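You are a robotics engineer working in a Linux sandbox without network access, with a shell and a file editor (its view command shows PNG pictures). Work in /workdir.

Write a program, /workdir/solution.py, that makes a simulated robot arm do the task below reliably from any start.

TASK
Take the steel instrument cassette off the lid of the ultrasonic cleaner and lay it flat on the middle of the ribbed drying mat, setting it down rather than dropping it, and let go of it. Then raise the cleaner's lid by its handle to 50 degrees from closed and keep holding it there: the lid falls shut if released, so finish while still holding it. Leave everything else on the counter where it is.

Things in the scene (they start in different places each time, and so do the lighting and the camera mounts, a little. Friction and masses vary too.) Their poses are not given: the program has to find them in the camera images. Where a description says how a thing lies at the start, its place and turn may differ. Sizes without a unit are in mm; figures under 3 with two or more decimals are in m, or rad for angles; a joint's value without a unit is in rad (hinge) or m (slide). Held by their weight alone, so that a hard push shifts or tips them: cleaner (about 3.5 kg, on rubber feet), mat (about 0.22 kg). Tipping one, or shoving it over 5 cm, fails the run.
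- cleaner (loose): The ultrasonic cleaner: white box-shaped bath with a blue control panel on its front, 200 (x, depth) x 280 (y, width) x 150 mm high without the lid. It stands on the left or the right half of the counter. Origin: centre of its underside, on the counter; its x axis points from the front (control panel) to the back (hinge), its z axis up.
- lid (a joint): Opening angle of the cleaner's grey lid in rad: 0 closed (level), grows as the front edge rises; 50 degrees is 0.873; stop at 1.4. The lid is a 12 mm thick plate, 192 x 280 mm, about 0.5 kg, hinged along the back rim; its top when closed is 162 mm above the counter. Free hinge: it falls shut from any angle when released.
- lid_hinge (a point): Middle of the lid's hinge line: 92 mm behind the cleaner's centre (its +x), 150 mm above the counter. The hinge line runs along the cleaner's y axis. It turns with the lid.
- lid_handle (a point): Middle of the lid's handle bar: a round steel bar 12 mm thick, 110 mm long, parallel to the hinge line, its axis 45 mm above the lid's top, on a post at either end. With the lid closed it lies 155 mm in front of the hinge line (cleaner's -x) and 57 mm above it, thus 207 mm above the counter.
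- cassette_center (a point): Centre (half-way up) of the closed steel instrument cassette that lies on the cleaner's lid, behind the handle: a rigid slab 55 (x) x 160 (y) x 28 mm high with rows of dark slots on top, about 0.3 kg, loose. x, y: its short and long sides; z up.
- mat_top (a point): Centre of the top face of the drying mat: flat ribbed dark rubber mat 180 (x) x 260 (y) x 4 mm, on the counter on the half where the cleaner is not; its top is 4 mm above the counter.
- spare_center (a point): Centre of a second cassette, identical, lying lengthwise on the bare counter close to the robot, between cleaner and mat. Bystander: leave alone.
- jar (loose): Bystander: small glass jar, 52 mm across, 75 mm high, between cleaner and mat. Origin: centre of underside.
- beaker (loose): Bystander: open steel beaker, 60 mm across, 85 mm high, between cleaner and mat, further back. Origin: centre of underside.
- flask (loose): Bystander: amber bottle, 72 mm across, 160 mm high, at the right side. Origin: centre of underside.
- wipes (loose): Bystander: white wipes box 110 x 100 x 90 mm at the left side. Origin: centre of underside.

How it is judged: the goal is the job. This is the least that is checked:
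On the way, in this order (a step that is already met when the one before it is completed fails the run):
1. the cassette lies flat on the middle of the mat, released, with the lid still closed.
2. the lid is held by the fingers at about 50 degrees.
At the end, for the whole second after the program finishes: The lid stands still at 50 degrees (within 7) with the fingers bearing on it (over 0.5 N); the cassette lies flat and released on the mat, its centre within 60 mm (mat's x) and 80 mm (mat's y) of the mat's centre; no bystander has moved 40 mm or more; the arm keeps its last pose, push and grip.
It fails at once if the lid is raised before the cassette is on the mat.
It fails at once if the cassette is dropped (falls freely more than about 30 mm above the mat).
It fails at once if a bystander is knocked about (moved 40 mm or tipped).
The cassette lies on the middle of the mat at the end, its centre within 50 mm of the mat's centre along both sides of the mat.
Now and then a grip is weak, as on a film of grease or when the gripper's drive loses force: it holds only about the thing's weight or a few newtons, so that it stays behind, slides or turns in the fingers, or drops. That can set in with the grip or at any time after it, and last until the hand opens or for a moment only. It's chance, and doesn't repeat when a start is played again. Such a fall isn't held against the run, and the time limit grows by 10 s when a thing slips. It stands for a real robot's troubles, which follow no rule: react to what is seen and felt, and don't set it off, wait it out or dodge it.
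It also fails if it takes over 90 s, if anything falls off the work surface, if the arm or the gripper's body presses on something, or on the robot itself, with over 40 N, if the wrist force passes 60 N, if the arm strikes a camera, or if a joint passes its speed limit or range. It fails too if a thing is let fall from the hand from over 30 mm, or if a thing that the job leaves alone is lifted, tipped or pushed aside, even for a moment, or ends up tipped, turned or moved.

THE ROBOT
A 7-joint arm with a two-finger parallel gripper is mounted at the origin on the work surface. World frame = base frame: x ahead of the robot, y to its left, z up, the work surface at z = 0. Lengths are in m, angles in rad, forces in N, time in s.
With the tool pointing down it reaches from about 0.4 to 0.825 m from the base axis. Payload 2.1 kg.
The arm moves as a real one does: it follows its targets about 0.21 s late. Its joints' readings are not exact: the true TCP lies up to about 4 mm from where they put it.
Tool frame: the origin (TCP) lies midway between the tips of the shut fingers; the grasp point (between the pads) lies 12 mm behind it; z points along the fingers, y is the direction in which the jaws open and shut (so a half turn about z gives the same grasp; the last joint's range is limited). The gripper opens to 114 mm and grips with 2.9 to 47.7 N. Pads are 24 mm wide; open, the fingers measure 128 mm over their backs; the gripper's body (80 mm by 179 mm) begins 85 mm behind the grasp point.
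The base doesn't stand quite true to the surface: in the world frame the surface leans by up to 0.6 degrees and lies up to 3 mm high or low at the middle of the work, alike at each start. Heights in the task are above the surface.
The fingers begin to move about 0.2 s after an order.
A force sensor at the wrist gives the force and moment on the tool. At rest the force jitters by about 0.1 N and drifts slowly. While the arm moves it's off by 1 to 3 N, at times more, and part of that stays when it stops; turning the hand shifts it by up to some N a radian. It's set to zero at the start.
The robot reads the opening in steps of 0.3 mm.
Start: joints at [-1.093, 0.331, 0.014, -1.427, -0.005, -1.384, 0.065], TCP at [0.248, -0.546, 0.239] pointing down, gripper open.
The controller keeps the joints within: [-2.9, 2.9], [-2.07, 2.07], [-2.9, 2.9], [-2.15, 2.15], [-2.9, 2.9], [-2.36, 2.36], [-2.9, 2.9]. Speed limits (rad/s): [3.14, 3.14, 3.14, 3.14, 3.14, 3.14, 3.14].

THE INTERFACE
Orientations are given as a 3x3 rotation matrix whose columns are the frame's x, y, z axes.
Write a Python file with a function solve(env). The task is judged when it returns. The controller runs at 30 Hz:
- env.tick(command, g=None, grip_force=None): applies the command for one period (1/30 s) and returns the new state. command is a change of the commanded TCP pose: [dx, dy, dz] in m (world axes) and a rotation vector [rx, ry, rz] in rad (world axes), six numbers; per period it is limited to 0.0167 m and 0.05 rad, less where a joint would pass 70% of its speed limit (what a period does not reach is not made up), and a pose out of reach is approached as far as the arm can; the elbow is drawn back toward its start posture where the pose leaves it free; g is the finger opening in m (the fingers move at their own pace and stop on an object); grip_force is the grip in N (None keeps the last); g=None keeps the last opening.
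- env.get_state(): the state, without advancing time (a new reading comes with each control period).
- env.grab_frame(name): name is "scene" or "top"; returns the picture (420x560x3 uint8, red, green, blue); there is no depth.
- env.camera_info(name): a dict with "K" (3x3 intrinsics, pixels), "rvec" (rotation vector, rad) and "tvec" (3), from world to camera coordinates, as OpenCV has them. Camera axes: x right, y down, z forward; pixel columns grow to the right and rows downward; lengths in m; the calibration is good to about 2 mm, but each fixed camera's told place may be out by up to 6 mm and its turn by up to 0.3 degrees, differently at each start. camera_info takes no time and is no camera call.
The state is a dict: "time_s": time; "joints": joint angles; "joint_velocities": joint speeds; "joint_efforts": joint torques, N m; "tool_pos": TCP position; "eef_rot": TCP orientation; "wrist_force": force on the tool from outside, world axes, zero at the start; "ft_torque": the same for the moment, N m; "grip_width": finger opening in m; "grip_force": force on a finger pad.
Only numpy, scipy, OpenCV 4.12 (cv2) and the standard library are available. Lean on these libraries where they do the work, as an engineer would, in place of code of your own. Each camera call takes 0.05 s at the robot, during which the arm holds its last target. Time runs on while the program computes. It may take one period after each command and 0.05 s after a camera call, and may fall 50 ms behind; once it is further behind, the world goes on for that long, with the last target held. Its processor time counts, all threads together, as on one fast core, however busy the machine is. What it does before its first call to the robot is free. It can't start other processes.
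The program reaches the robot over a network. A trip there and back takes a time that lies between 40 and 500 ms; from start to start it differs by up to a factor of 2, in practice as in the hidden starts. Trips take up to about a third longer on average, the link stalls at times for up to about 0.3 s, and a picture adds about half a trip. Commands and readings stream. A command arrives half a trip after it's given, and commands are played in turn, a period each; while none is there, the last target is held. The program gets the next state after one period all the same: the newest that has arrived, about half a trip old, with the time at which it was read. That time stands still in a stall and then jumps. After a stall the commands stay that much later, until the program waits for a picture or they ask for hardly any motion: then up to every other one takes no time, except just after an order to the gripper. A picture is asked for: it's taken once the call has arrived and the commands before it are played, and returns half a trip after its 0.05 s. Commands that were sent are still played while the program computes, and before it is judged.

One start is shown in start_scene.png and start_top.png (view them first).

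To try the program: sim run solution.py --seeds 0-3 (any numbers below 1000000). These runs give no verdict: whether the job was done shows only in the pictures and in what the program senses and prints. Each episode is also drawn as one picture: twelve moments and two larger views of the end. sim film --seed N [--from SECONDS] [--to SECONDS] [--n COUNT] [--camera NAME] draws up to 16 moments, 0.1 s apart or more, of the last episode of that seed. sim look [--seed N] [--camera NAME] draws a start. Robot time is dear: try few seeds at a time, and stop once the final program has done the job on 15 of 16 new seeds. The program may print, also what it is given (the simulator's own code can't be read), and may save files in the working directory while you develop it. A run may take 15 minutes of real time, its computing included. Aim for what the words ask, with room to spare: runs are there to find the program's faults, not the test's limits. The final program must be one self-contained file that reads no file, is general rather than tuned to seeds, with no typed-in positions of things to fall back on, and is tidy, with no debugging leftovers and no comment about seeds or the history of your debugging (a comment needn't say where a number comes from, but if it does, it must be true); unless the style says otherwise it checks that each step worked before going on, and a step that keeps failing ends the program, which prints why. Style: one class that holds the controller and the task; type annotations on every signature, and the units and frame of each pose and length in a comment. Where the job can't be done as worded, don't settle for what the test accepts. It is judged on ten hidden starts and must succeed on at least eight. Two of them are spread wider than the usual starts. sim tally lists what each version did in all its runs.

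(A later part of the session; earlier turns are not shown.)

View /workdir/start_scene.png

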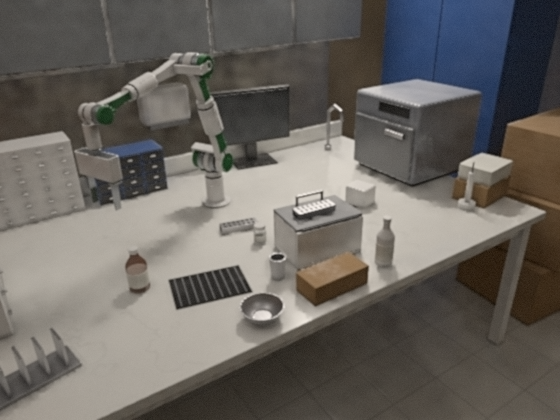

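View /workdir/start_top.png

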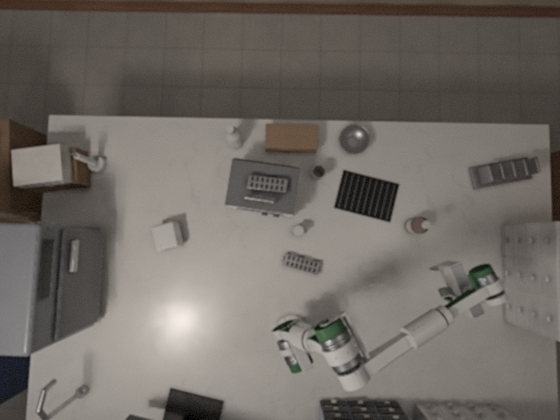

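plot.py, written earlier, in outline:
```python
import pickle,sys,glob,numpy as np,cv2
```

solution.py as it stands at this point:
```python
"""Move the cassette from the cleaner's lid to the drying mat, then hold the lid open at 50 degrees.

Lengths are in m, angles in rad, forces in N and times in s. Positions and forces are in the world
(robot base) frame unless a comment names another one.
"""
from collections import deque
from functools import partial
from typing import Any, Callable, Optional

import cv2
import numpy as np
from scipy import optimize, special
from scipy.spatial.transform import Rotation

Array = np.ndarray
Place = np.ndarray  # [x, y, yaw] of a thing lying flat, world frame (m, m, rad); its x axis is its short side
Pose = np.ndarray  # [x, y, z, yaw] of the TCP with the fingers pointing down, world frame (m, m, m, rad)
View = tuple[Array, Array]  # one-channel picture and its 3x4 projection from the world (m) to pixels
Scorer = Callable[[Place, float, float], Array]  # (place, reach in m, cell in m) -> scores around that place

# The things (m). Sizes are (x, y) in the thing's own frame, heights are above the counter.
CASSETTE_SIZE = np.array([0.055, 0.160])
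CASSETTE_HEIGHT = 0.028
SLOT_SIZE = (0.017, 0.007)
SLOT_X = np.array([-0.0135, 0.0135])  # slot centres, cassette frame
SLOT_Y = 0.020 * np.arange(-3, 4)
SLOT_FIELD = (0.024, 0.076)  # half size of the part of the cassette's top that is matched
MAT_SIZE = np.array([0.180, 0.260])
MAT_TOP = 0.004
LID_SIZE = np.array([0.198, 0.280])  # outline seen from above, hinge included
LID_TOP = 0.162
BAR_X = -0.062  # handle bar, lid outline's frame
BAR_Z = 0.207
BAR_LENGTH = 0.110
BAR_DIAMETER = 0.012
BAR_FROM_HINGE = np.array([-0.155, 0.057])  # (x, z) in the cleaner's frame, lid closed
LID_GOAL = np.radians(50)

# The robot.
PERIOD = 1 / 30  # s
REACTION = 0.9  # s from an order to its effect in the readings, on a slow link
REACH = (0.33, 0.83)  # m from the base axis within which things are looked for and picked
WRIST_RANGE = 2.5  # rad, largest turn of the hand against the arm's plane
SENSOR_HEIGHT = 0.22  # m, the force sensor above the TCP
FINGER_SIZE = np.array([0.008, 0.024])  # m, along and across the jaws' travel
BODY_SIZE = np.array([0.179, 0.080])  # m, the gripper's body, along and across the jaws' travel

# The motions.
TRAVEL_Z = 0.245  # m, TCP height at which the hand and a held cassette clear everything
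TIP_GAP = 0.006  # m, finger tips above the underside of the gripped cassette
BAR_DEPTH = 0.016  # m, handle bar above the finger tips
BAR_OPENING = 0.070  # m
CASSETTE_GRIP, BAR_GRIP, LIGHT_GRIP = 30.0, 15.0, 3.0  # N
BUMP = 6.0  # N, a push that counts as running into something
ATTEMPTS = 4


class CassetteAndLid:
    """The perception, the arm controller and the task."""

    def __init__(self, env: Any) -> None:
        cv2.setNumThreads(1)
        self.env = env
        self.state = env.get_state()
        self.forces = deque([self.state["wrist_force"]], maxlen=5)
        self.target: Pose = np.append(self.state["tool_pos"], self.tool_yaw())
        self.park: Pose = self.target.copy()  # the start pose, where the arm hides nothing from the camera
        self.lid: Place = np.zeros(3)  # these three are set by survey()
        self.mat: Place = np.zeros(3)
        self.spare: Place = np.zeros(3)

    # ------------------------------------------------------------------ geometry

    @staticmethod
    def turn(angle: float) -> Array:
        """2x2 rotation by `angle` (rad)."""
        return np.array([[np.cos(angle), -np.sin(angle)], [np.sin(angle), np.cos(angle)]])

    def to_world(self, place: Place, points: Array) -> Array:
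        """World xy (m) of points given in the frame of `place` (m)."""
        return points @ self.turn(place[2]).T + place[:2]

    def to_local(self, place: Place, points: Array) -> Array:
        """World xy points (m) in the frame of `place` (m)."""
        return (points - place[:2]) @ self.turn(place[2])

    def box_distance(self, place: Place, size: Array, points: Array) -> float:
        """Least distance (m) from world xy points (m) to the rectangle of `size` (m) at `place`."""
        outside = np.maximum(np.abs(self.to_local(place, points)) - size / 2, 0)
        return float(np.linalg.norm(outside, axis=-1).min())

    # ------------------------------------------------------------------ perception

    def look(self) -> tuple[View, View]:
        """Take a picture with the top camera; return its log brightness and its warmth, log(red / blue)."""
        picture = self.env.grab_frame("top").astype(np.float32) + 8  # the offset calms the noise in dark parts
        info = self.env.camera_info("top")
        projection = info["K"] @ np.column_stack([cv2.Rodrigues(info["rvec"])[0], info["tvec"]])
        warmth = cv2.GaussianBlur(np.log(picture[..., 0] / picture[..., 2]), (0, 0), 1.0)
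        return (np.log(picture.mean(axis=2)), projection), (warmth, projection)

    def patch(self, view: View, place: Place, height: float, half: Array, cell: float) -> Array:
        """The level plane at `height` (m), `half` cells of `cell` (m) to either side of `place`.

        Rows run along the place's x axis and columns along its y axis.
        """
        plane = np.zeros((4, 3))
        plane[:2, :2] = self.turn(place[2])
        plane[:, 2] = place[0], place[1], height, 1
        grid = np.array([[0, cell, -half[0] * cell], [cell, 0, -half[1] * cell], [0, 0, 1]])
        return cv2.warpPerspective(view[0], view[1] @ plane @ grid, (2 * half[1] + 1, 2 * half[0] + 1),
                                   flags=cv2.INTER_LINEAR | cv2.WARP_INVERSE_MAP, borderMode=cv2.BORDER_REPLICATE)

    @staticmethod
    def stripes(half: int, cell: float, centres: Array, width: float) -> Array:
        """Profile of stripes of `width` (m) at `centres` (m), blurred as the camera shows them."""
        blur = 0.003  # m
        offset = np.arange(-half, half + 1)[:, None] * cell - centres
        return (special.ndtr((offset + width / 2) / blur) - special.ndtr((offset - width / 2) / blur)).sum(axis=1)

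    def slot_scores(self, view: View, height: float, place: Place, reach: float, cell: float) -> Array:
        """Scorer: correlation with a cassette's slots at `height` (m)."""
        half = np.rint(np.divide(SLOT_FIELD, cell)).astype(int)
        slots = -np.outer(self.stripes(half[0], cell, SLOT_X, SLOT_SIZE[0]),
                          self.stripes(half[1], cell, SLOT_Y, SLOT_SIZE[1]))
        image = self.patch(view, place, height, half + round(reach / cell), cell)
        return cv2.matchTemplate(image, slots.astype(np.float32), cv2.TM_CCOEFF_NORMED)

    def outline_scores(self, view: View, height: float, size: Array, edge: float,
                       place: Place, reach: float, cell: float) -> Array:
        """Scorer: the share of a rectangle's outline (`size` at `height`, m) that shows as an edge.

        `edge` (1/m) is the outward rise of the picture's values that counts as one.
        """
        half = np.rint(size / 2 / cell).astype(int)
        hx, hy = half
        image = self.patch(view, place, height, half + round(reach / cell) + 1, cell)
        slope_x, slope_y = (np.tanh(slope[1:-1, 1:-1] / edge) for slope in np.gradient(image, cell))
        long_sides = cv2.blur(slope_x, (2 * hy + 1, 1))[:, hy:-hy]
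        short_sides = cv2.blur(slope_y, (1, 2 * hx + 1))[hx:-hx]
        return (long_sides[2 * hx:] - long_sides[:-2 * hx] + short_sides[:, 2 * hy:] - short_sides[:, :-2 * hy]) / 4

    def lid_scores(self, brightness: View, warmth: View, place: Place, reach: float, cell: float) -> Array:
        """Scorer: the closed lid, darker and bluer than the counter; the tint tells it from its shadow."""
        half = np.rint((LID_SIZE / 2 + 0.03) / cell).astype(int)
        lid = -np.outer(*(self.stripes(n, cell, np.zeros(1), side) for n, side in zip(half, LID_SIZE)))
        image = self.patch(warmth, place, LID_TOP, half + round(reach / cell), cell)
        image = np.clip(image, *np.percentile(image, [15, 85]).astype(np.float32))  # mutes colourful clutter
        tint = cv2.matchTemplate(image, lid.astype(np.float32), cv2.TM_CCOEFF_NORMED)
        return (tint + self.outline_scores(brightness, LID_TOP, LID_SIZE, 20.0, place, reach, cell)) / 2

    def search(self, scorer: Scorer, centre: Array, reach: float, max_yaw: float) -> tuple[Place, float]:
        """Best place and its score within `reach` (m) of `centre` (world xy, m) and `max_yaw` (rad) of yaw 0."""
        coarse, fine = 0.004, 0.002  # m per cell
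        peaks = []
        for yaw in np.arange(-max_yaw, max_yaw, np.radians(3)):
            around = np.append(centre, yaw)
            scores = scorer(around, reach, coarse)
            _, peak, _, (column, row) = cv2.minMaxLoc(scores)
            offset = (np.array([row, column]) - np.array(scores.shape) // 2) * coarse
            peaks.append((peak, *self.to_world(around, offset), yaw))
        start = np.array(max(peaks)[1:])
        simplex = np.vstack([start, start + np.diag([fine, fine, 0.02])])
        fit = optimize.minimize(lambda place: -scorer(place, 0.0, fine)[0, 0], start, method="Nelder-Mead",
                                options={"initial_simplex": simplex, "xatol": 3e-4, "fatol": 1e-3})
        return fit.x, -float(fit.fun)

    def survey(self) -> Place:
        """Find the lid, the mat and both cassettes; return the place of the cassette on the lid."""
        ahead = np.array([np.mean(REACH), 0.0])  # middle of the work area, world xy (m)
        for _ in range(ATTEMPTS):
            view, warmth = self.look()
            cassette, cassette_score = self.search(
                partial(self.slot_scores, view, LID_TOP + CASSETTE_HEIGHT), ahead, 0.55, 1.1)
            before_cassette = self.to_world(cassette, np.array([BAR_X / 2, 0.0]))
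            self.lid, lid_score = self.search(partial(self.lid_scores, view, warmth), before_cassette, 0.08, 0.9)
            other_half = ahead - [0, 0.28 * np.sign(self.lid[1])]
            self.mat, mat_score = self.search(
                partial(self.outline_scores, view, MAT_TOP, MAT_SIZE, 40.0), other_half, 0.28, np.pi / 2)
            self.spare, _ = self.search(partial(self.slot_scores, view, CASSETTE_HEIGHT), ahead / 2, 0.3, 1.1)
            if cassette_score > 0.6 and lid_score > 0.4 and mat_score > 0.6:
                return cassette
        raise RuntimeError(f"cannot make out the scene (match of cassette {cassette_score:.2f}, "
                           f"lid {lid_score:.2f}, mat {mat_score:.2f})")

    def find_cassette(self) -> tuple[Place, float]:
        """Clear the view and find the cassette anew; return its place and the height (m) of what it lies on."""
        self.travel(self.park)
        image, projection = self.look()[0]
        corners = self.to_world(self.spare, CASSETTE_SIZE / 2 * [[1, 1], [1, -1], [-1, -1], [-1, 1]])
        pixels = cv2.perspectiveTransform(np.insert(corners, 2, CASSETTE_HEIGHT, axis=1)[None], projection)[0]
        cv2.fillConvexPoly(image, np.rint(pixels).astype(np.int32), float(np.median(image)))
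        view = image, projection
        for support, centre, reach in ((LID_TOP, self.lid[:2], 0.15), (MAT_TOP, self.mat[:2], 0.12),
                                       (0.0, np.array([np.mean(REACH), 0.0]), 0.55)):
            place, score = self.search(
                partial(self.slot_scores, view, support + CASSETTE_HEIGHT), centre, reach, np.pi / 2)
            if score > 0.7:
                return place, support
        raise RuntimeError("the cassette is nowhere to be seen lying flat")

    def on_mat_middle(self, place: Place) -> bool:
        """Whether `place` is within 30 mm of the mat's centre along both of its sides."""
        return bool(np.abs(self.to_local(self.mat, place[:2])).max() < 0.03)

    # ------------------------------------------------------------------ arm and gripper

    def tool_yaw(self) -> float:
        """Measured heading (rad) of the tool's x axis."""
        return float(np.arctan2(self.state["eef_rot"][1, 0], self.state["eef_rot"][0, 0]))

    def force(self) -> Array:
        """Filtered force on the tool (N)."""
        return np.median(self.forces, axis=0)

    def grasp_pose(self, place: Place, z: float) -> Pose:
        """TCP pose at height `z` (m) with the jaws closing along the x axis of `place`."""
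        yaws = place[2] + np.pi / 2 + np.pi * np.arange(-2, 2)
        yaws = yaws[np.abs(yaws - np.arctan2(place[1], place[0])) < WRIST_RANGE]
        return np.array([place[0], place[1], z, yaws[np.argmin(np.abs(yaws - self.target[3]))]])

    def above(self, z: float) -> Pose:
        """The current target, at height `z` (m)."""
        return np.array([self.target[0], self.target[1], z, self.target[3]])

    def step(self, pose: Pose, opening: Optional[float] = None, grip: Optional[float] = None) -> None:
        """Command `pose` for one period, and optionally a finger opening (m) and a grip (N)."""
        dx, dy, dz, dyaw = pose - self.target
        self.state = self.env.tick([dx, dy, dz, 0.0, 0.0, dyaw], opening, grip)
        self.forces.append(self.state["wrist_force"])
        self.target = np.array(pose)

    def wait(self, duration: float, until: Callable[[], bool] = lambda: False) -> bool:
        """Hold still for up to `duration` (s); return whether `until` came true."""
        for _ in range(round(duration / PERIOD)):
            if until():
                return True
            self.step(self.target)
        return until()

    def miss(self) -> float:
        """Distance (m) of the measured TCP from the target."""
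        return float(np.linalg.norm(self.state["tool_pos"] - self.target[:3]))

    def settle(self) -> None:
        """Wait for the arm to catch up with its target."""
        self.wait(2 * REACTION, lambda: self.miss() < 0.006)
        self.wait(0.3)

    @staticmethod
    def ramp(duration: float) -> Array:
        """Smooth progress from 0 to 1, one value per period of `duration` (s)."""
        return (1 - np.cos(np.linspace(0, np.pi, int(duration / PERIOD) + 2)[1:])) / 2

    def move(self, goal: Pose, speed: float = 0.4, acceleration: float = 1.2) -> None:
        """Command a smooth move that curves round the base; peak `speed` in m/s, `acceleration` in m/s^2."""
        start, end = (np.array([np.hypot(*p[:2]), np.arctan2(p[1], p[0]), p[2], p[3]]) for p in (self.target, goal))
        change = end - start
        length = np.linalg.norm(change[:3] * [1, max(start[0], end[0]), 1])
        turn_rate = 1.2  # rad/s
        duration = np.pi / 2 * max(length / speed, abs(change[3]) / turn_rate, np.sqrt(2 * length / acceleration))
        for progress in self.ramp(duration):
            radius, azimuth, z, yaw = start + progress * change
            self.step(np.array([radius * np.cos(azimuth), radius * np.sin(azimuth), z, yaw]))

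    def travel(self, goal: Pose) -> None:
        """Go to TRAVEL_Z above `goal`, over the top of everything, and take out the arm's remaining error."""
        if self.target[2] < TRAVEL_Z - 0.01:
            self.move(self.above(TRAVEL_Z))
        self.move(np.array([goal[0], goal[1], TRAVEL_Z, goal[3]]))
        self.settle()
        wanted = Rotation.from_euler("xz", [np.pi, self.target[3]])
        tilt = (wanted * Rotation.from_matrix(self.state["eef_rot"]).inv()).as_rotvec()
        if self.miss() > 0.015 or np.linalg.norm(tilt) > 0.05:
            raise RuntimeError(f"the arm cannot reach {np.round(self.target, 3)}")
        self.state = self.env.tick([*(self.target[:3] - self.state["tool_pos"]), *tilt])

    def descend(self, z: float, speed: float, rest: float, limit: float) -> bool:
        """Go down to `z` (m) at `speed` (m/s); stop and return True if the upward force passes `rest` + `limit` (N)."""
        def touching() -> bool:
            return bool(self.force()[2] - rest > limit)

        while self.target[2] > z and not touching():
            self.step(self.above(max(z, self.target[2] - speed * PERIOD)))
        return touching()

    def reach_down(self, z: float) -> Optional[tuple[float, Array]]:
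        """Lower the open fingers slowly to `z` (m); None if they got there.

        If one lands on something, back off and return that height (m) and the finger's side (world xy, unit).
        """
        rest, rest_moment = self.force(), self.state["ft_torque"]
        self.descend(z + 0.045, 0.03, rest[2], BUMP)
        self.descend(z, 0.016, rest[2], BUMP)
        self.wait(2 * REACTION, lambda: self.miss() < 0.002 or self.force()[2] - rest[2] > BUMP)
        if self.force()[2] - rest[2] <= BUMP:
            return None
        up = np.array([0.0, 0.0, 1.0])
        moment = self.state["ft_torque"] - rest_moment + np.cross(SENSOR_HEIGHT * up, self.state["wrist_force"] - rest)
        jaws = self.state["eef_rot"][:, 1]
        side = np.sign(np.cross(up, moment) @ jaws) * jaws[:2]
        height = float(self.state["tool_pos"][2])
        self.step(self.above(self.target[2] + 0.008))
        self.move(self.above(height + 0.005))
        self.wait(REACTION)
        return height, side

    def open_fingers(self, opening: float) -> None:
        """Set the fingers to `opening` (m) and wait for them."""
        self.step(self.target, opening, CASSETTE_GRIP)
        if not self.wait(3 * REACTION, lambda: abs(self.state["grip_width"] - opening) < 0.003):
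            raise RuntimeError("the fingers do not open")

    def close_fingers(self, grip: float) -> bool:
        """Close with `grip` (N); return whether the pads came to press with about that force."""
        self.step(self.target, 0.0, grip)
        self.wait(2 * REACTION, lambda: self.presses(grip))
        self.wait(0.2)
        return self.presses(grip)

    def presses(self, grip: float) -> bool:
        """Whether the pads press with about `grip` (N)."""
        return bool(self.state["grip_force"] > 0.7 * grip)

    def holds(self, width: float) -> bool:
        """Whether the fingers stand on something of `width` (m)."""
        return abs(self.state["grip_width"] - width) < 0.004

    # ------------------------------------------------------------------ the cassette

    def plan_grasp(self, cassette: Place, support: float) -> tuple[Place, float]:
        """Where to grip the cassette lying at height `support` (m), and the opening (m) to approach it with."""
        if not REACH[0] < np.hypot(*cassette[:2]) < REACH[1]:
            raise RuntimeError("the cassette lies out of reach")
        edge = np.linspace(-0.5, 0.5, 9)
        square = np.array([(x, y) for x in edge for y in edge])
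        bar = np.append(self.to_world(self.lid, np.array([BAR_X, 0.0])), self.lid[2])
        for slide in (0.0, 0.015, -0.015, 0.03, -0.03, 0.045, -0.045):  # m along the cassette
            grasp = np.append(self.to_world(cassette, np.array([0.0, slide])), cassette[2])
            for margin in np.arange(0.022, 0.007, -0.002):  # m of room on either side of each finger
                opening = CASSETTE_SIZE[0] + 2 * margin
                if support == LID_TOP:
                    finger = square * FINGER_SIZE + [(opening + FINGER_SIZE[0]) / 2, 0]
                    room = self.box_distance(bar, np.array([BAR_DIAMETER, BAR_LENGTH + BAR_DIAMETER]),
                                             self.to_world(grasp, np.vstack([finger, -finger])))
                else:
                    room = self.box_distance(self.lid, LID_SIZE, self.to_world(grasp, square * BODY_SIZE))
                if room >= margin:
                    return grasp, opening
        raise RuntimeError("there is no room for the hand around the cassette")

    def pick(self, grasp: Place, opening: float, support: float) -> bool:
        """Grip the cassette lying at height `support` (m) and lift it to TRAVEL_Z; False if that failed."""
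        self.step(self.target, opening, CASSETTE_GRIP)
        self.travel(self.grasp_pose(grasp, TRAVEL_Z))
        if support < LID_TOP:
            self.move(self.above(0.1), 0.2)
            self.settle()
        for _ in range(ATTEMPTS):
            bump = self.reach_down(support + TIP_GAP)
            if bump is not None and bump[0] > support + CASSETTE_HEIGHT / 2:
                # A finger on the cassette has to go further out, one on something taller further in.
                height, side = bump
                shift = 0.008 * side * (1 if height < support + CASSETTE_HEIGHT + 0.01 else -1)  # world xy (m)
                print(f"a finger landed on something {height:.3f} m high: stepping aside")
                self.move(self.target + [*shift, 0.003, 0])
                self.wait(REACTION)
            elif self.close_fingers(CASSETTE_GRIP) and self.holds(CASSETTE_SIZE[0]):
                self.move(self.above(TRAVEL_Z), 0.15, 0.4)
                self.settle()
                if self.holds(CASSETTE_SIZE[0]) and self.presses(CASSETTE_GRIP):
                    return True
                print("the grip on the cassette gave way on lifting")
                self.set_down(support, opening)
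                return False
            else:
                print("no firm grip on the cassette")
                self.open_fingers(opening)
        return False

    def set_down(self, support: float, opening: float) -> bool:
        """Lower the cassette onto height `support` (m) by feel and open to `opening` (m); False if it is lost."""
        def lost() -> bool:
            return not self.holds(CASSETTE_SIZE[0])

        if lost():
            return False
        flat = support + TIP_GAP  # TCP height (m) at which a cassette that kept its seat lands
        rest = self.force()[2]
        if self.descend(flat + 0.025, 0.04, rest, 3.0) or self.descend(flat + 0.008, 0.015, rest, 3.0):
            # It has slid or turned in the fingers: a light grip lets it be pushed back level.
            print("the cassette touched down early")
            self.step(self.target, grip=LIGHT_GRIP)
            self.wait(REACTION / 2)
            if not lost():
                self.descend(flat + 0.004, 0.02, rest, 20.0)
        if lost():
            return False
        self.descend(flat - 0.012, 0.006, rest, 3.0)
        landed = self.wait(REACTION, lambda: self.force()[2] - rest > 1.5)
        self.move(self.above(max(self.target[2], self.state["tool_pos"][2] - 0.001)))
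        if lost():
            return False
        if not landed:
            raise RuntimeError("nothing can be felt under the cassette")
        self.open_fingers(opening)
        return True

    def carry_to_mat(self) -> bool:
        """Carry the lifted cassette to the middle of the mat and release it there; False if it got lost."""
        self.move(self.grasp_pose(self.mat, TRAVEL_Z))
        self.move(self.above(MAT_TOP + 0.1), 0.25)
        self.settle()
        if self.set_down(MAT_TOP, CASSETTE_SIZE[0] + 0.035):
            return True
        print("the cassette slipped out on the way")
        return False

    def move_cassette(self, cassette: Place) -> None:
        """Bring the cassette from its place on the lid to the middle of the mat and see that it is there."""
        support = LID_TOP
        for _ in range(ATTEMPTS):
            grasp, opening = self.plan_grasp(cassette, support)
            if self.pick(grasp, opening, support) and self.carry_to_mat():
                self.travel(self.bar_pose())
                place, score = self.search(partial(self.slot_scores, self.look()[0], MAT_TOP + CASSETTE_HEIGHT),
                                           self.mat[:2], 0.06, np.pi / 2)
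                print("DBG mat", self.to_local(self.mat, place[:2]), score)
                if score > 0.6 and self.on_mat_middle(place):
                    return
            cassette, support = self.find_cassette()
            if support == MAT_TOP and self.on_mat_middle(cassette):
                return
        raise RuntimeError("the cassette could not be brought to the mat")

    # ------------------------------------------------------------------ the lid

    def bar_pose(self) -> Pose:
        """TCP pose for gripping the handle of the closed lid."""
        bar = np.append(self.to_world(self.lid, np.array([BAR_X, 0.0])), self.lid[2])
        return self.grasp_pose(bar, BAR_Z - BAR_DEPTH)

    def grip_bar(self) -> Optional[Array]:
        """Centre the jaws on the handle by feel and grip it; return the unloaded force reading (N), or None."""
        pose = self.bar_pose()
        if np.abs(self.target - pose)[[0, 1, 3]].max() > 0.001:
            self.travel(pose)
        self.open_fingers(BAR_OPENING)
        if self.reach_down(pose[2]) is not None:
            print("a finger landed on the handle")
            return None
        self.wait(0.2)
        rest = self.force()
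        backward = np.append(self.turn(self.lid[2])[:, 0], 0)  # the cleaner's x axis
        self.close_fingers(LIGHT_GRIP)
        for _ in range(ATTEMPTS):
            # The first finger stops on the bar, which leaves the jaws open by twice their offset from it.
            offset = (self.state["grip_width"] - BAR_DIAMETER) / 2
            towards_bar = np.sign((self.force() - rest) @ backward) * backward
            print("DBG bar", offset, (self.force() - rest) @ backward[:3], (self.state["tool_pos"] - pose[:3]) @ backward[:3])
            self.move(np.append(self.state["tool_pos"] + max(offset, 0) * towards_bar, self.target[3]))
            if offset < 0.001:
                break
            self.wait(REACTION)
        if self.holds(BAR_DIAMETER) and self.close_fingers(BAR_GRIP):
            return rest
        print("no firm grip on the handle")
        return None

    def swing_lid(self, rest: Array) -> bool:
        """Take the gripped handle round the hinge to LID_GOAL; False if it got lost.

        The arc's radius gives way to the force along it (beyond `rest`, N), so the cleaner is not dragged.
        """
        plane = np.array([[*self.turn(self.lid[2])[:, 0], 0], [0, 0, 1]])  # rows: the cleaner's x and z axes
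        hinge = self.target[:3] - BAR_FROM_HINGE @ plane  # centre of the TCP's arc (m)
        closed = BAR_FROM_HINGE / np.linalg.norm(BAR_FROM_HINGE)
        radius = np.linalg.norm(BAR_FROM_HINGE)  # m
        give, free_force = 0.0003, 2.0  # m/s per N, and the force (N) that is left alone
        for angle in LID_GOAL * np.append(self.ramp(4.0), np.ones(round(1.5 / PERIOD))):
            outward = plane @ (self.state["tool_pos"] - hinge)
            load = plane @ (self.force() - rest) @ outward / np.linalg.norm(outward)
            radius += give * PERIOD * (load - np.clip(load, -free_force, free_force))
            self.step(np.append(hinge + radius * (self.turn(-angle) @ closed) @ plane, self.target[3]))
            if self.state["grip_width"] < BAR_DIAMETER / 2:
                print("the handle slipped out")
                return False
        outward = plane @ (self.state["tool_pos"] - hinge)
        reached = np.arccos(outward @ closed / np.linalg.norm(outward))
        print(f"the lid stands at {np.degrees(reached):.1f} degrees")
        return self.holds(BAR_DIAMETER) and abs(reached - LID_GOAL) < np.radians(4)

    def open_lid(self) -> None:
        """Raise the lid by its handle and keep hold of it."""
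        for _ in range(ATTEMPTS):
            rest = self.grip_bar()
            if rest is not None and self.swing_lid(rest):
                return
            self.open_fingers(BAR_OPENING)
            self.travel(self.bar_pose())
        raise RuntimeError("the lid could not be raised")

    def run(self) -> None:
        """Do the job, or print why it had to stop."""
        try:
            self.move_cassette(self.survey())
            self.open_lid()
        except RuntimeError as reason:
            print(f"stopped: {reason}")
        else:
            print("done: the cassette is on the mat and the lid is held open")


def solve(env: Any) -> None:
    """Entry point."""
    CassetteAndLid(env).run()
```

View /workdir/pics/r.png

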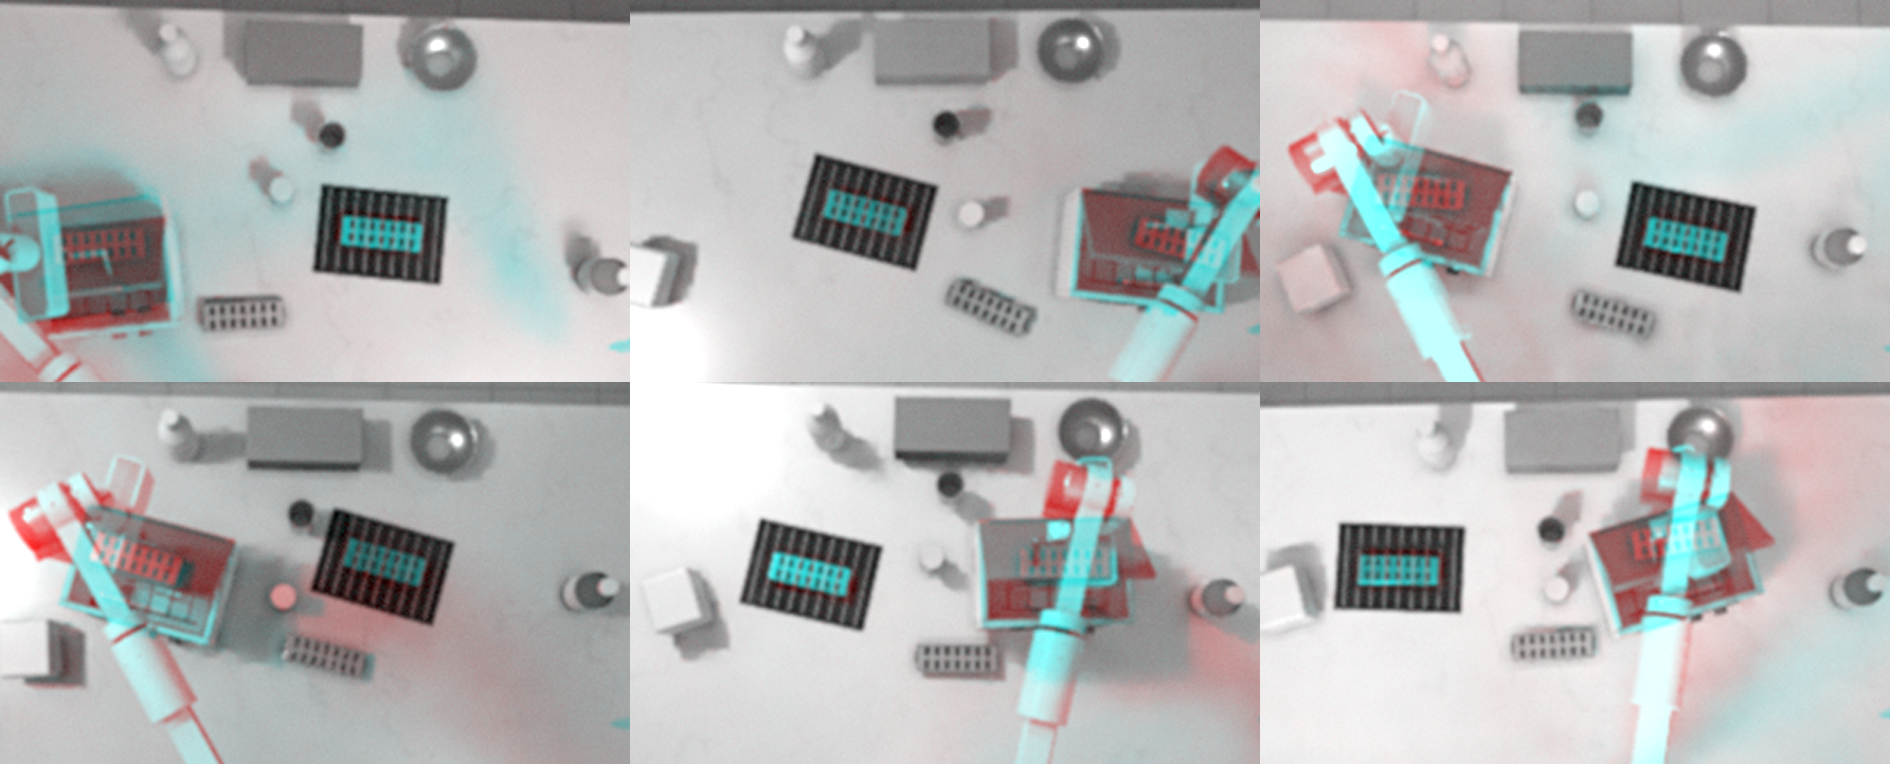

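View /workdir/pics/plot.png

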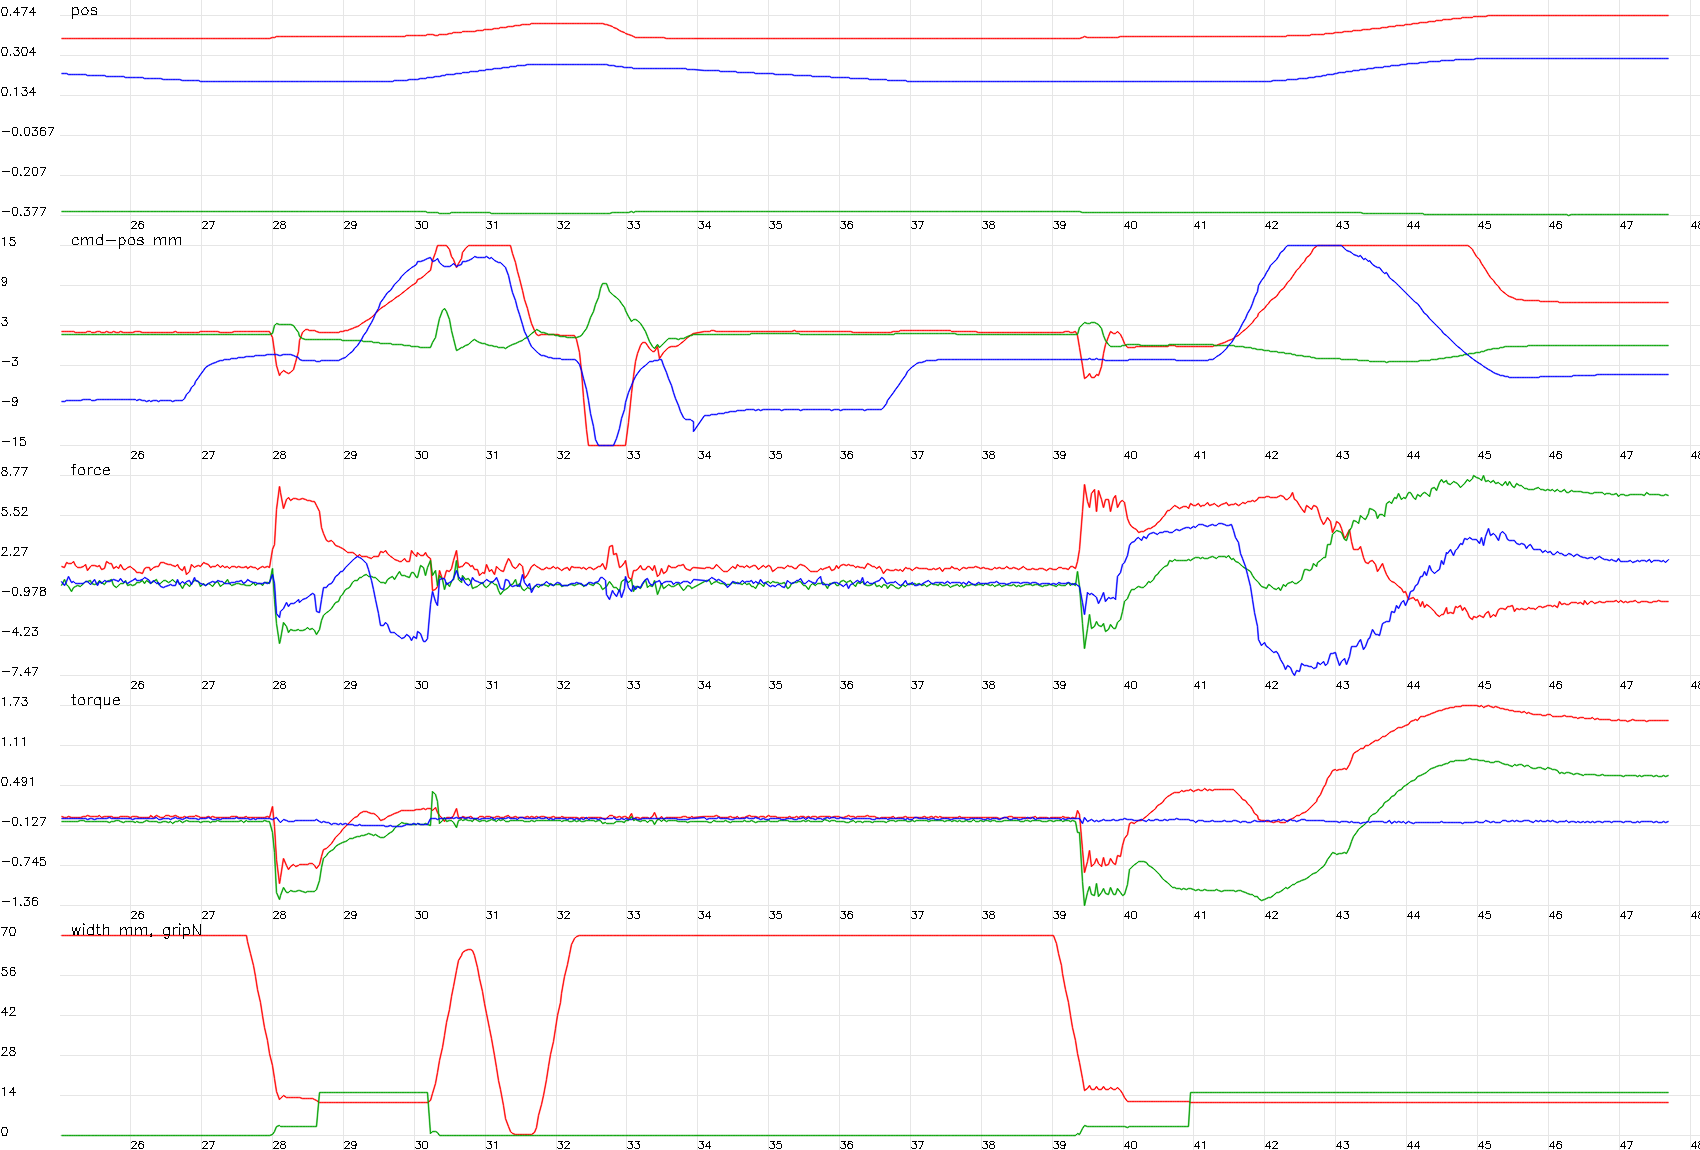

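```bash
cd /workdir; python3 - <<'E'
s=open('solution.py').read()
def R(a,b):
    global s
    assert s.count(a)==1,a
    s=s.replace(a,b)
def B(a,b,new):
    global s
    i=s.index(a);j=s.index(b,i); s=s[:i]+new+s[j:]
R("Scorer = Callable","Wrench = np.ndarray  # force on the tool (N) and its moment about the sensor (N m), world axes\nScorer = Callable")
R("30.0, 15.0, 3.0  # N","30.0, 10.0, 3.0  # N")
R('''        self.forces = deque([self.state["wrist_force"]], maxlen=5)
''','''        self.wrenches: deque[Wrench] = deque([np.zeros(6)], maxlen=round(REACTION / PERIOD))
''')
R('''        self.lid: Place = np.zeros(3)  # these three are set by survey()
''','''        self.first_picture: Array = np.zeros(0)  # this and the places are set by survey()
        self.lid: Place = np.zeros(3)
''')
R('''    # ------------------------------------------------------------------ perception
''','''    def bar(self) -> Place:
        """Place of the closed lid's handle bar."""
        return np.append(self.to_world(self.lid, np.array([BAR_X, 0.0])), self.lid[2])

    # ------------------------------------------------------------------ perception
''')
B("    @staticmethod\n    def stripes","    def outline_scores",'''    @staticmethod
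    def boxes(half: Array, cell: float, size: Array, xs: Array = np.zeros(1), ys: Array = np.zeros(1)) -> Array:
        """Template laid out like a patch: boxes of `size` (m) centred on the grid `xs` by `ys` (m), blurred."""
        blur = 0.003  # m
        profiles = []
        for count, width, centres in zip(half, size, (xs, ys)):
            offset = np.arange(-count, count + 1)[:, None] * cell - centres
            profiles.append(np.sum(special.ndtr((offset + width / 2) / blur)
                                   - special.ndtr((offset - width / 2) / blur), axis=1))
        return np.outer(*profiles).astype(np.float32)

    def slot_scores(self, view: View, height: float, place: Place, reach: float, cell: float) -> Array:
        """Scorer: correlation with a cassette's slots at `height` (m)."""
        half = np.rint(SLOT_FIELD / cell).astype(int)
        image = self.patch(view, place, height, half + round(reach / cell), cell)
        return cv2.matchTemplate(image, -self.boxes(half, cell, SLOT_SIZE, SLOT_X, SLOT_Y), cv2.TM_CCOEFF_NORMED)

    def underside_scores(self, edges: View, height: float, place: Place, reach: float, cell: float) -> Array:
        """Scorer: correlation of an edge picture with the rim of a cassette's plain underside at `height` (m)."""
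        rim = 0.012  # m
        half = np.rint((CASSETTE_SIZE / 2 + 1.5 * rim) / cell).astype(int)
        frame = self.boxes(half, cell, CASSETTE_SIZE + rim) - self.boxes(half, cell, CASSETTE_SIZE - rim)
        image = self.patch(edges, place, height, half + round(reach / cell), cell)
        return cv2.matchTemplate(image, frame, cv2.TM_CCOEFF_NORMED)

''')
R("SLOT_SIZE = (0.017, 0.007)","SLOT_SIZE = np.array([0.017, 0.007])")
R("SLOT_FIELD = (0.024, 0.076)","SLOT_FIELD = np.array([0.024, 0.076])")
R('''        lid = -np.outer(*(self.stripes(n, cell, np.zeros(1), side) for n, side in zip(half, LID_SIZE)))
''','')
R("lid.astype(np.float32)","-self.boxes(half, cell, LID_SIZE)")
R("        ahead = np.array([np.mean(REACH), 0.0])  # middle of the work area, world xy (m)\n","")
R("FINGER_SIZE =","AHEAD = np.array([np.mean(REACH), 0.0])  # m, world xy of the middle of that range, straight ahead\nFINGER_SIZE =")
s=s.replace("ahead, 0.55","AHEAD, 0.55").replace("= ahead -","= AHEAD -").replace("ahead / 2, 0.3","AHEAD * 0.7, 0.25")
R('''            view, warmth = self.look()
''','''            view, warmth = self.look()
            self.first_picture = view[0]
''')
B("    def find_cassette","    def on_mat_middle",'''    def find_cassette(self, areas: list[tuple[float, Array, float]]) -> Optional[tuple[Place, float]]:
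        """Look for the cassette lying either way up; return its place and the height (m) of what it lies on.

        Each area is such a height (m), a centre (world xy, m) and a reach (m) around it.
        """
        image, projection = self.look()[0]
        moved = cv2.dilate(cv2.GaussianBlur(np.abs(image - self.first_picture), (0, 0), 1.0), np.ones((5, 5))) > 0.08
        slope = cv2.magnitude(cv2.Sobel(image, -1, 1, 0), cv2.Sobel(image, -1, 0, 1))
        edges = np.tanh(slope) * np.where(moved, 1.0, 0.1).astype(np.float32)
        corners = self.to_world(self.spare, CASSETTE_SIZE / 2 * [[1, 1], [1, -1], [-1, -1], [-1, 1]])
        pixels = cv2.perspectiveTransform(np.insert(corners, 2, CASSETTE_HEIGHT, axis=1)[None], projection)[0]
        for scorer, picture, enough in ((self.slot_scores, image, 0.65), (self.underside_scores, edges, 0.55)):
            cv2.fillConvexPoly(picture, np.rint(pixels).astype(np.int32), float(np.median(picture)))  # hide the spare
            found = []
            for support, centre, reach in areas:
                place, score = self.search(
                    partial(scorer, (picture, projection), support + CASSETTE_HEIGHT), centre, reach, np.pi / 2)
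                print("DBG find", scorer.__name__, support, place.round(3), round(score, 2), self.to_local(self.mat, place[:2]).round(3))
                over_lid = self.box_distance(self.lid, LID_SIZE, place[:2]) == 0
                if score > enough and over_lid == (support == LID_TOP):
                    found.append((score, place, support))
            if found:
                if picture is edges:
                    print("the cassette lies upside down")
                return max(found, key=lambda match: match[0])[1:]
        return None

''')
B("    def force(","    def grasp_pose",'''    def wrench(self) -> Wrench:
        """The latest wrench, filtered."""
        return np.median(list(self.wrenches)[-5:], axis=0)

''')
R('''self.forces.append(self.state["wrist_force"])''','''self.wrenches.append(np.append(self.state["wrist_force"], self.state["ft_torque"]))''')
R('''    def descend(''','''    @staticmethod
    def excess(force: float, free: float) -> float:
        """The part of `force` (N) that lies beyond +-`free` (N)."""
        return float(force - np.clip(force, -free, free))

    def descend(''')
B("    def descend(","    def open_fingers(",'''    def descend(self, z: float, speed: float, rest: Wrench, limit: float, give: float = 0.0) -> bool:
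        """Go down to `z` (m) at `speed` (m/s); True if an upward force of `limit` (N) over `rest` stopped it.

        On the way the hand yields along its jaws at `give` (m/s per N).
        """
        jaws = np.append(self.state["eef_rot"][:2, 1], 0)
        while (push := (self.wrench() - rest)[:3])[2] < limit:
            if self.target[2] <= z:
                return False
            aside = give * PERIOD * self.excess(push @ jaws, 1.5) * jaws
            self.step(self.above(max(z, self.target[2] - speed * PERIOD)) + np.append(aside, 0))
        return True

    def back_off(self, rest: Wrench, level: float) -> Array:
        """Stop pressing after a touch at height `level` (m); return where it was, from the TCP (world xy, m)."""
        self.move(self.above(max(self.state["tool_pos"][2], self.target[2])), acceleration=5.0)
        self.wait(0.7 * REACTION)
        peak = max(self.wrenches, key=lambda wrench: wrench[2]) - rest
        moment = peak[3:] + np.cross([0, 0, SENSOR_HEIGHT + self.target[2] - level], peak[:3])
        return np.array([-moment[1], moment[0]]) / peak[2]

    def straddle(self, z: float, top: float) -> bool:
        """Lower the open fingers to `z` (m) on either side of a thing `top` (m) high; False if they find no way."""
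        rest = self.wrench()
        for _ in range(ATTEMPTS):
            if not (self.descend(z + 0.05, 0.03, rest, BUMP, 0.002) or self.descend(z, 0.016, rest, BUMP, 0.002)):
                self.wait(REACTION, lambda: self.miss() < 0.002)
                if (self.wrench() - rest)[2] < BUMP:
                    return True
            height = self.state["tool_pos"][2]
            jaws = self.state["eef_rot"][:2, 1]
            finger = np.sign(self.back_off(rest, height) @ jaws) * jaws
            self.move(self.above(height + 0.004))
            if height < z + 0.006:  # the tips have met what the thing lies on
                self.wait(REACTION)
                return True
            # A finger on the thing itself has to go further out, one on something taller further in.
            print(f"a finger landed on something {height:.3f} m high: stepping aside")
            self.move(self.target + [*(0.008 * finger * (1 if height < top + 0.008 else -1)), 0, 0])
            self.wait(REACTION)
        return False

''')
R('''        bar = np.append(self.to_world(self.lid, np.array([BAR_X, 0.0])), self.lid[2])
        for slide''','''        for slide''')
R("self.box_distance(bar, ","self.box_distance(self.bar(), ")
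B("    def pick(","    def carry_to_mat(",'''    def pick(self, grasp: Place, opening: float, support: float) -> bool:
        """Grip the cassette lying at height `support` (m) and lift it to TRAVEL_Z; False if that failed."""
        self.step(self.target, opening, CASSETTE_GRIP)
        self.travel(self.grasp_pose(grasp, TRAVEL_Z))
        if support < LID_TOP:
            self.move(self.above(0.1), 0.2)
            self.settle()
        if not self.straddle(support + TIP_GAP, support + CASSETTE_HEIGHT):
            print("the fingers find no way down beside the cassette")
            return False
        for _ in range(2):
            if self.close_fingers(CASSETTE_GRIP) and self.holds(CASSETTE_SIZE[0]):
                self.move(self.above(TRAVEL_Z), 0.15, 0.4)
                self.settle()
                if self.holds(CASSETTE_SIZE[0]) and self.presses(CASSETTE_GRIP):
                    return True
                print("the grip on the cassette gave way on lifting")
                self.set_down(support, opening)
                return False
            print("no firm grip on the cassette")
            self.open_fingers(opening)
        return False

    def level_out(self, support: float, rest: Wrench) -> None:
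        """Lay down a cassette that has slid or turned in the fingers and now touches height `support` (m)."""
        flat = support + TIP_GAP + 0.004  # m, TCP height to end at
        lengthwise = self.state["eef_rot"][:2, 0]
        lever = self.back_off(rest, support) @ lengthwise  # m from the TCP to the end that touches
        hang = max(self.target[2] - flat, 0.0)
        print(f"the cassette touched down {hang:.3f} m early")
        print("DBG lever", lever)
        if hang < CASSETTE_HEIGHT:
            self.step(self.target, grip=LIGHT_GRIP)
            self.descend(flat, 0.015, rest, 15.0)
            return
        # Put the low end where it is to lie, then swing the hand down round it with a grip that lets it pivot.
        radius = np.hypot(lever, hang)
        to_end = np.append(np.sign(lever) * lengthwise, [0, 0])
        goal = self.above(flat)
        arc = [goal + radius * (1 - np.cos(angle)) * to_end + [0, 0, radius * np.sin(angle), 0]
               for angle in np.arctan2(hang, abs(lever)) * (1 - self.ramp(3.0))]
        lift = np.array([0, 0, 0.008, 0])
        for waypoint in (self.target + lift, arc[0] + lift, arc[0]):
            self.move(waypoint, 0.1)
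        for pose in arc:
            self.step(pose, grip=LIGHT_GRIP)
            if (self.wrench() - rest)[2] > 20.0:
                self.move(self.above(self.target[2] + 0.03))
                raise RuntimeError("the cassette is jammed in the fingers")

    def set_down(self, support: float, opening: float) -> bool:
        """Lower the cassette onto height `support` (m) by feel and open to `opening` (m); False if it is lost."""
        flat = support + TIP_GAP  # m, TCP height at which a cassette that kept its seat lands
        rest = self.wrench()
        for z, speed in ((flat + 0.05, 0.03), (flat + 0.025, 0.03), (flat + 0.008, 0.018), (flat - 0.012, 0.006)):
            touched = self.holds(CASSETTE_SIZE[0]) and self.descend(z, speed, rest, 2.5)
            if touched:
                break
        if touched and self.state["tool_pos"][2] > flat + 0.008 and self.still_holds(CASSETTE_SIZE[0]):
            self.level_out(support, rest)
            self.descend(flat - 0.012, 0.006, rest, 2.5)
        landed = self.wait(REACTION, lambda: (self.wrench() - rest)[2] > 1.5)
        self.move(self.above(max(self.target[2], self.state["tool_pos"][2] - 0.001)))
        if not self.holds(CASSETTE_SIZE[0]):
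            return False
        if not landed:
            raise RuntimeError("nothing can be felt under the cassette")
        self.open_fingers(opening)
        return True

''')
R('''self.state["tool_pos"][2] > flat + 0.008 and self.still_holds(CASSETTE_SIZE[0]):''','''self.state["tool_pos"][2] > flat + 0.008:''')
R('''        hang = max(self.target[2] - flat, 0.0)
''','''        if not self.holds(CASSETTE_SIZE[0]):  # what felt like a touch was the cassette's weight leaving the hand
            return
        hang = max(self.target[2] - flat, 0.0)
''')
R("MAT_TOP + 0.1), 0.25","MAT_TOP + 0.125), 0.25")
B("                place, score = self.search(partial(self.slot_scores, self.look()[0]",'        raise RuntimeError("the cassette could not be brought','''                seen = self.find_cassette([(MAT_TOP, self.mat[:2], 0.06)])
                if seen and self.on_mat_middle(seen[0]):
                    return
            self.travel(self.park)
            seen = self.find_cassette([(LID_TOP, self.lid[:2], 0.15), (MAT_TOP / 2, AHEAD, 0.55)])
            if not seen:
                raise RuntimeError("the cassette is nowhere to be seen lying flat")
            cassette, support = seen
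            if self.on_mat_middle(cassette):
                return
''')
B("    def bar_pose(","    def open_lid(",'''    def grip_bar(self) -> Optional[Wrench]:
        """From above the handle, centre the jaws on it by feel and grip it; return the unloaded wrench, or None."""
        self.open_fingers(BAR_OPENING)
        if not self.straddle(BAR_Z - BAR_DEPTH, BAR_Z + BAR_DIAMETER / 2):
            print("the fingers find no way down beside the handle")
            return None
        self.wait(0.2)
        rest = self.wrench()
        backward = np.append(self.turn(self.lid[2])[:, 0], 0)  # the cleaner's x axis
        self.close_fingers(LIGHT_GRIP)
        for _ in range(ATTEMPTS):
            # The first finger stops on the bar, which leaves the jaws open by twice their offset from it.
            offset = max(self.state["grip_width"] - BAR_DIAMETER, 0) / 2
            towards_bar = np.sign((self.wrench() - rest)[:3] @ backward) * backward
            print("DBG bar", offset, (self.wrench() - rest)[:3] @ backward, self.to_local(self.bar(), self.state["tool_pos"][:2]))
            self.move(np.append(self.state["tool_pos"] + offset * towards_bar, self.target[3]))
            if offset < 0.001:
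                break
            self.wait(REACTION)
        if self.close_fingers(BAR_GRIP) and self.holds(BAR_DIAMETER):
            return rest
        print("no firm grip on the handle")
        return None

    def swing_lid(self, rest: Wrench) -> bool:
        """Take the gripped handle round the hinge to LID_GOAL; False if it got lost.

        The arc yields to the forces over `rest` along its radius and along the bar, so the cleaner is not dragged.
        """
        backward, sideways = np.vstack([self.turn(self.lid[2]), np.zeros(2)]).T  # the cleaner's x and y axes
        plane = np.array([backward, [0, 0, 1]])  # takes world vectors to the cleaner's (x, z)
        hinge = self.target[:3] - BAR_FROM_HINGE @ plane  # m, centre of the TCP's arc
        radius = np.linalg.norm(BAR_FROM_HINGE)  # m
        closed = BAR_FROM_HINGE / radius

        def measured_angle() -> float:
            x, z = plane @ (self.state["tool_pos"] - hinge)
            return float(np.arctan2(z, -x) - np.arctan2(closed[1], -closed[0]))

        for angle in LID_GOAL * np.append(self.ramp(5.0), np.ones(round(1.5 / PERIOD))):
            push = (self.wrench() - rest)[:3]
            outward = self.turn(-measured_angle()) @ closed @ plane
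            radius += 0.0004 * PERIOD * self.excess(push @ outward, 1.0)  # the gains are in m/s per N
            hinge += 0.0008 * PERIOD * self.excess(push @ sideways, 1.0) * sideways
            self.step(np.append(hinge + radius * self.turn(-angle) @ closed @ plane, self.target[3]))
            if self.state["grip_width"] < BAR_DIAMETER / 2:
                print("the handle slipped out")
                return False
        print(f"the lid stands at {np.degrees(measured_angle()):.1f} degrees")
        return self.holds(BAR_DIAMETER) and abs(measured_angle() - LID_GOAL) < np.radians(4)

''')
R('''            rest = self.grip_bar()
''','''            self.travel(self.grasp_pose(self.bar(), TRAVEL_Z))
            rest = self.grip_bar()
''')
R('''            self.open_fingers(BAR_OPENING)
            self.travel(self.bar_pose())
''','''            self.open_fingers(BAR_OPENING)
''')
R("self.travel(self.bar_pose())","self.travel(self.grasp_pose(self.bar(), TRAVEL_Z))  # out of the camera's way")
open('solution.py','w').write(s)
E
cat > t3.py <<'E'
from plot import *
from solution import *
import time
for k in sys.argv[1:]:
    L=load(k);tops=[p for p in L['pics'] if p[0]=='top']
    class E:
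        i=0
        def get_state(s): return dict(tool_pos=np.array([.25,-.54,.24]),eef_rot=np.eye(3))
        def grab_frame(s,n): return tops[s.i][2]
        def camera_info(s,n): return tops[0][3]
    e=E();j=CassetteAndLid(e);j.survey();e.i=1;t=time.time()
    print(k,j.find_cassette([(LID_TOP,j.lid[:2],.15),(.002,AHEAD,.55)]),time.time()-t)
    j.slot_scores=lambda *a:CassetteAndLid.slot_scores(j,*a)*0
    print(k,j.find_cassette([(LID_TOP,j.lid[:2],.15),(.002,AHEAD,.55)]))
E
python3 t3.py 5_589 4_122; . ./inj.sh; inj "drop60 off-20 tilt12 off20" 5-8
```

```text
DBG find slot_scores 0.162 [ 0.425  0.28  -0.234] 0.35 [-0.086  0.563]
DBG find slot_scores 0.002 [ 0.517 -0.248 -1.518] 0.48 [-0.018  0.032]
DBG find underside_scores 0.162 [ 0.534  0.196 -0.209] 0.42 [0.019 0.475]
DBG find underside_scores 0.002 [ 0.803  0.262 -1.372] 0.59 [0.291 0.528]
the cassette lies upside down
5_589 (array([ 0.80338809,  0.26169148, -1.37154477]), 0.002) 0.5491793155670166
DBG find <lambda> 0.162 [0.61  0.045 1.518] 0.0 [0.087 0.32 ]
DBG find <lambda> 0.002 [ 1.102 -0.58   1.518] -0.0 [ 0.552 -0.326]
DBG find underside_scores 0.162 [ 0.534  0.196 -0.209] 0.42 [0.019 0.475]
DBG find underside_scores 0.002 [ 0.803  0.262 -1.372] 0.59 [0.291 0.528]
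the cassette lies upside down
5_589 (array([ 0.80338809,  0.26169148, -1.37154477]), 0.002)
DBG find slot_scores 0.162 [ 0.555  0.297 -0.074] 0.96 [-0.045  0.507]
DBG find slot_scores 0.002 [ 0.471 -0.255  1.377] 0.51 [-0.018 -0.051]
4_122 (array([ 0.55477076,  0.29671002, -0.07373051]), 0.162) 0.2417004108428955
DBG find <lambda> 0.162 [0.682 0.132 1.518] -0.0 [0.112 0.371]
DBG find <lambda> 0.002 [ 1.102 -0.58   1.518] 0.0 [ 0.665 -0.245]
DBG find underside_scores 0.162 [ 0.425  0.353 -0.286] 0.4 [-0.183  0.537]
DBG find underside_scores 0.002 [ 0.904  0.213 -0.   ] 0.54 [0.314 0.494]
4_122 None
seed 5: ran (40.97 s, 0.26 s of it while the program computed)
  peaks (forces smoothed over 0.04 s; joint_speed as a share of its limit): {'wrist_N': 9.8, 'joint_speed': 0.5}
  printed:
    MODE off20
    DBG find slot_scores 0.004 [ 0.528  0.149 -0.281] 0.83 [-0.003 -0.009]
    DBG bar 0.0057659999999999986 -6.703324116440507 [-0.00720633 -0.00114363]
    DBG bar 0.0 -0.5048557593919553 [-0.01287337 -0.00161007]
    the lid stands at 50.0 degrees
    done: the cassette is on the mat and the lid is held open
    end 38.9667 0.011765999999999999 9.99274492263794 [-0.9 -3.5 -2.5]
    log 10 365
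seed 6: ran (45.69 s, 0.26 s of it while the program computed)
  peaks (forces smoothed over 0.04 s; joint_speed as a share of its limit): {'wrist_N': 18.98, 'joint_speed': 0.3}
  printed:
    MODE off-20
    a finger landed on something 0.215 m high: stepping aside
    DBG find slot_scores 0.004 [ 0.572 -0.14  -0.092] 0.89 [-0.001  0.005]
    DBG bar 0.025323 5.688672732422771 [ 0.00436386 -0.00028801]
    DBG bar 0.0 1.7848519411506134 [ 0.02964386 -0.00018249]
    the lid stands at 49.9 degrees
    done: the cassette is on the mat and the lid is held open
    end 43.5917 0.011765999999999999 9.999967217445374 [ 0.5  3.3 -3.7]
    log 11 970
seed 7: ran (42.79 s, 0.28 s of it while the program computed)
  peaks (forces smoothed over 0.04 s; joint_speed as a share of its limit): {'wrist_N': 39.81, 'joint_speed': 0.31}
  printed:
    MODE tilt12
    the cassette touched down 0.077 m early
    DBG lever 0.02782331808660261
    DBG find slot_scores 0.004 [ 0.538 -0.289  0.055] 0.93 [ 0.001 -0.01 ]
    DBG bar 0.0003599999999999992 6.095775468953652 [6.58577801e-03 5.97143050e-05]
    the lid stands at 50.2 degrees
    done: the cassette is on the mat and the lid is held open
    end 40.9917 0.011765999999999999 9.9943345785141 [ 0.8 -1.8 -8.4]
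    log 9 589
seed 8: ran (65.95 s, 0.45 s of it while the program computed)
  peaks (forces smoothed over 0.04 s; joint_speed as a share of its limit): {'wrist_N': 16.52, 'joint_speed': 0.34}
  printed:
    MODE drop60
    the cassette slipped out on the way
    DBG find slot_scores 0.162 [ 0.444  0.513 -1.399] 0.33 [-0.104  0.655]
    DBG find slot_scores 0.002 [ 0.446 -0.017  0.199] 0.89 [-0.061  0.127]
    DBG find slot_scores 0.004 [ 0.496 -0.147 -0.083] 0.86 [-0.001  0.001]
    DBG bar 0.0 4.956043022951155 [0.00493939 0.00049359]
    the lid stands at 50.3 degrees
    done: the cassette is on the mat and the lid is held open
    end 64.0083 0.011765999999999999 9.98904436826706 [-0.6  2.9 -6.7]
    log 12 334
seed 5 drawn, picture: /workdir/pics/film_65_5.png
seed 6 drawn, picture: /workdir/pics/film_65_6.png
seed 7 drawn, picture: /workdir/pics/film_65_7.png
seed 8 drawn, picture: /workdir/pics/film_65_8.png
4 run
```

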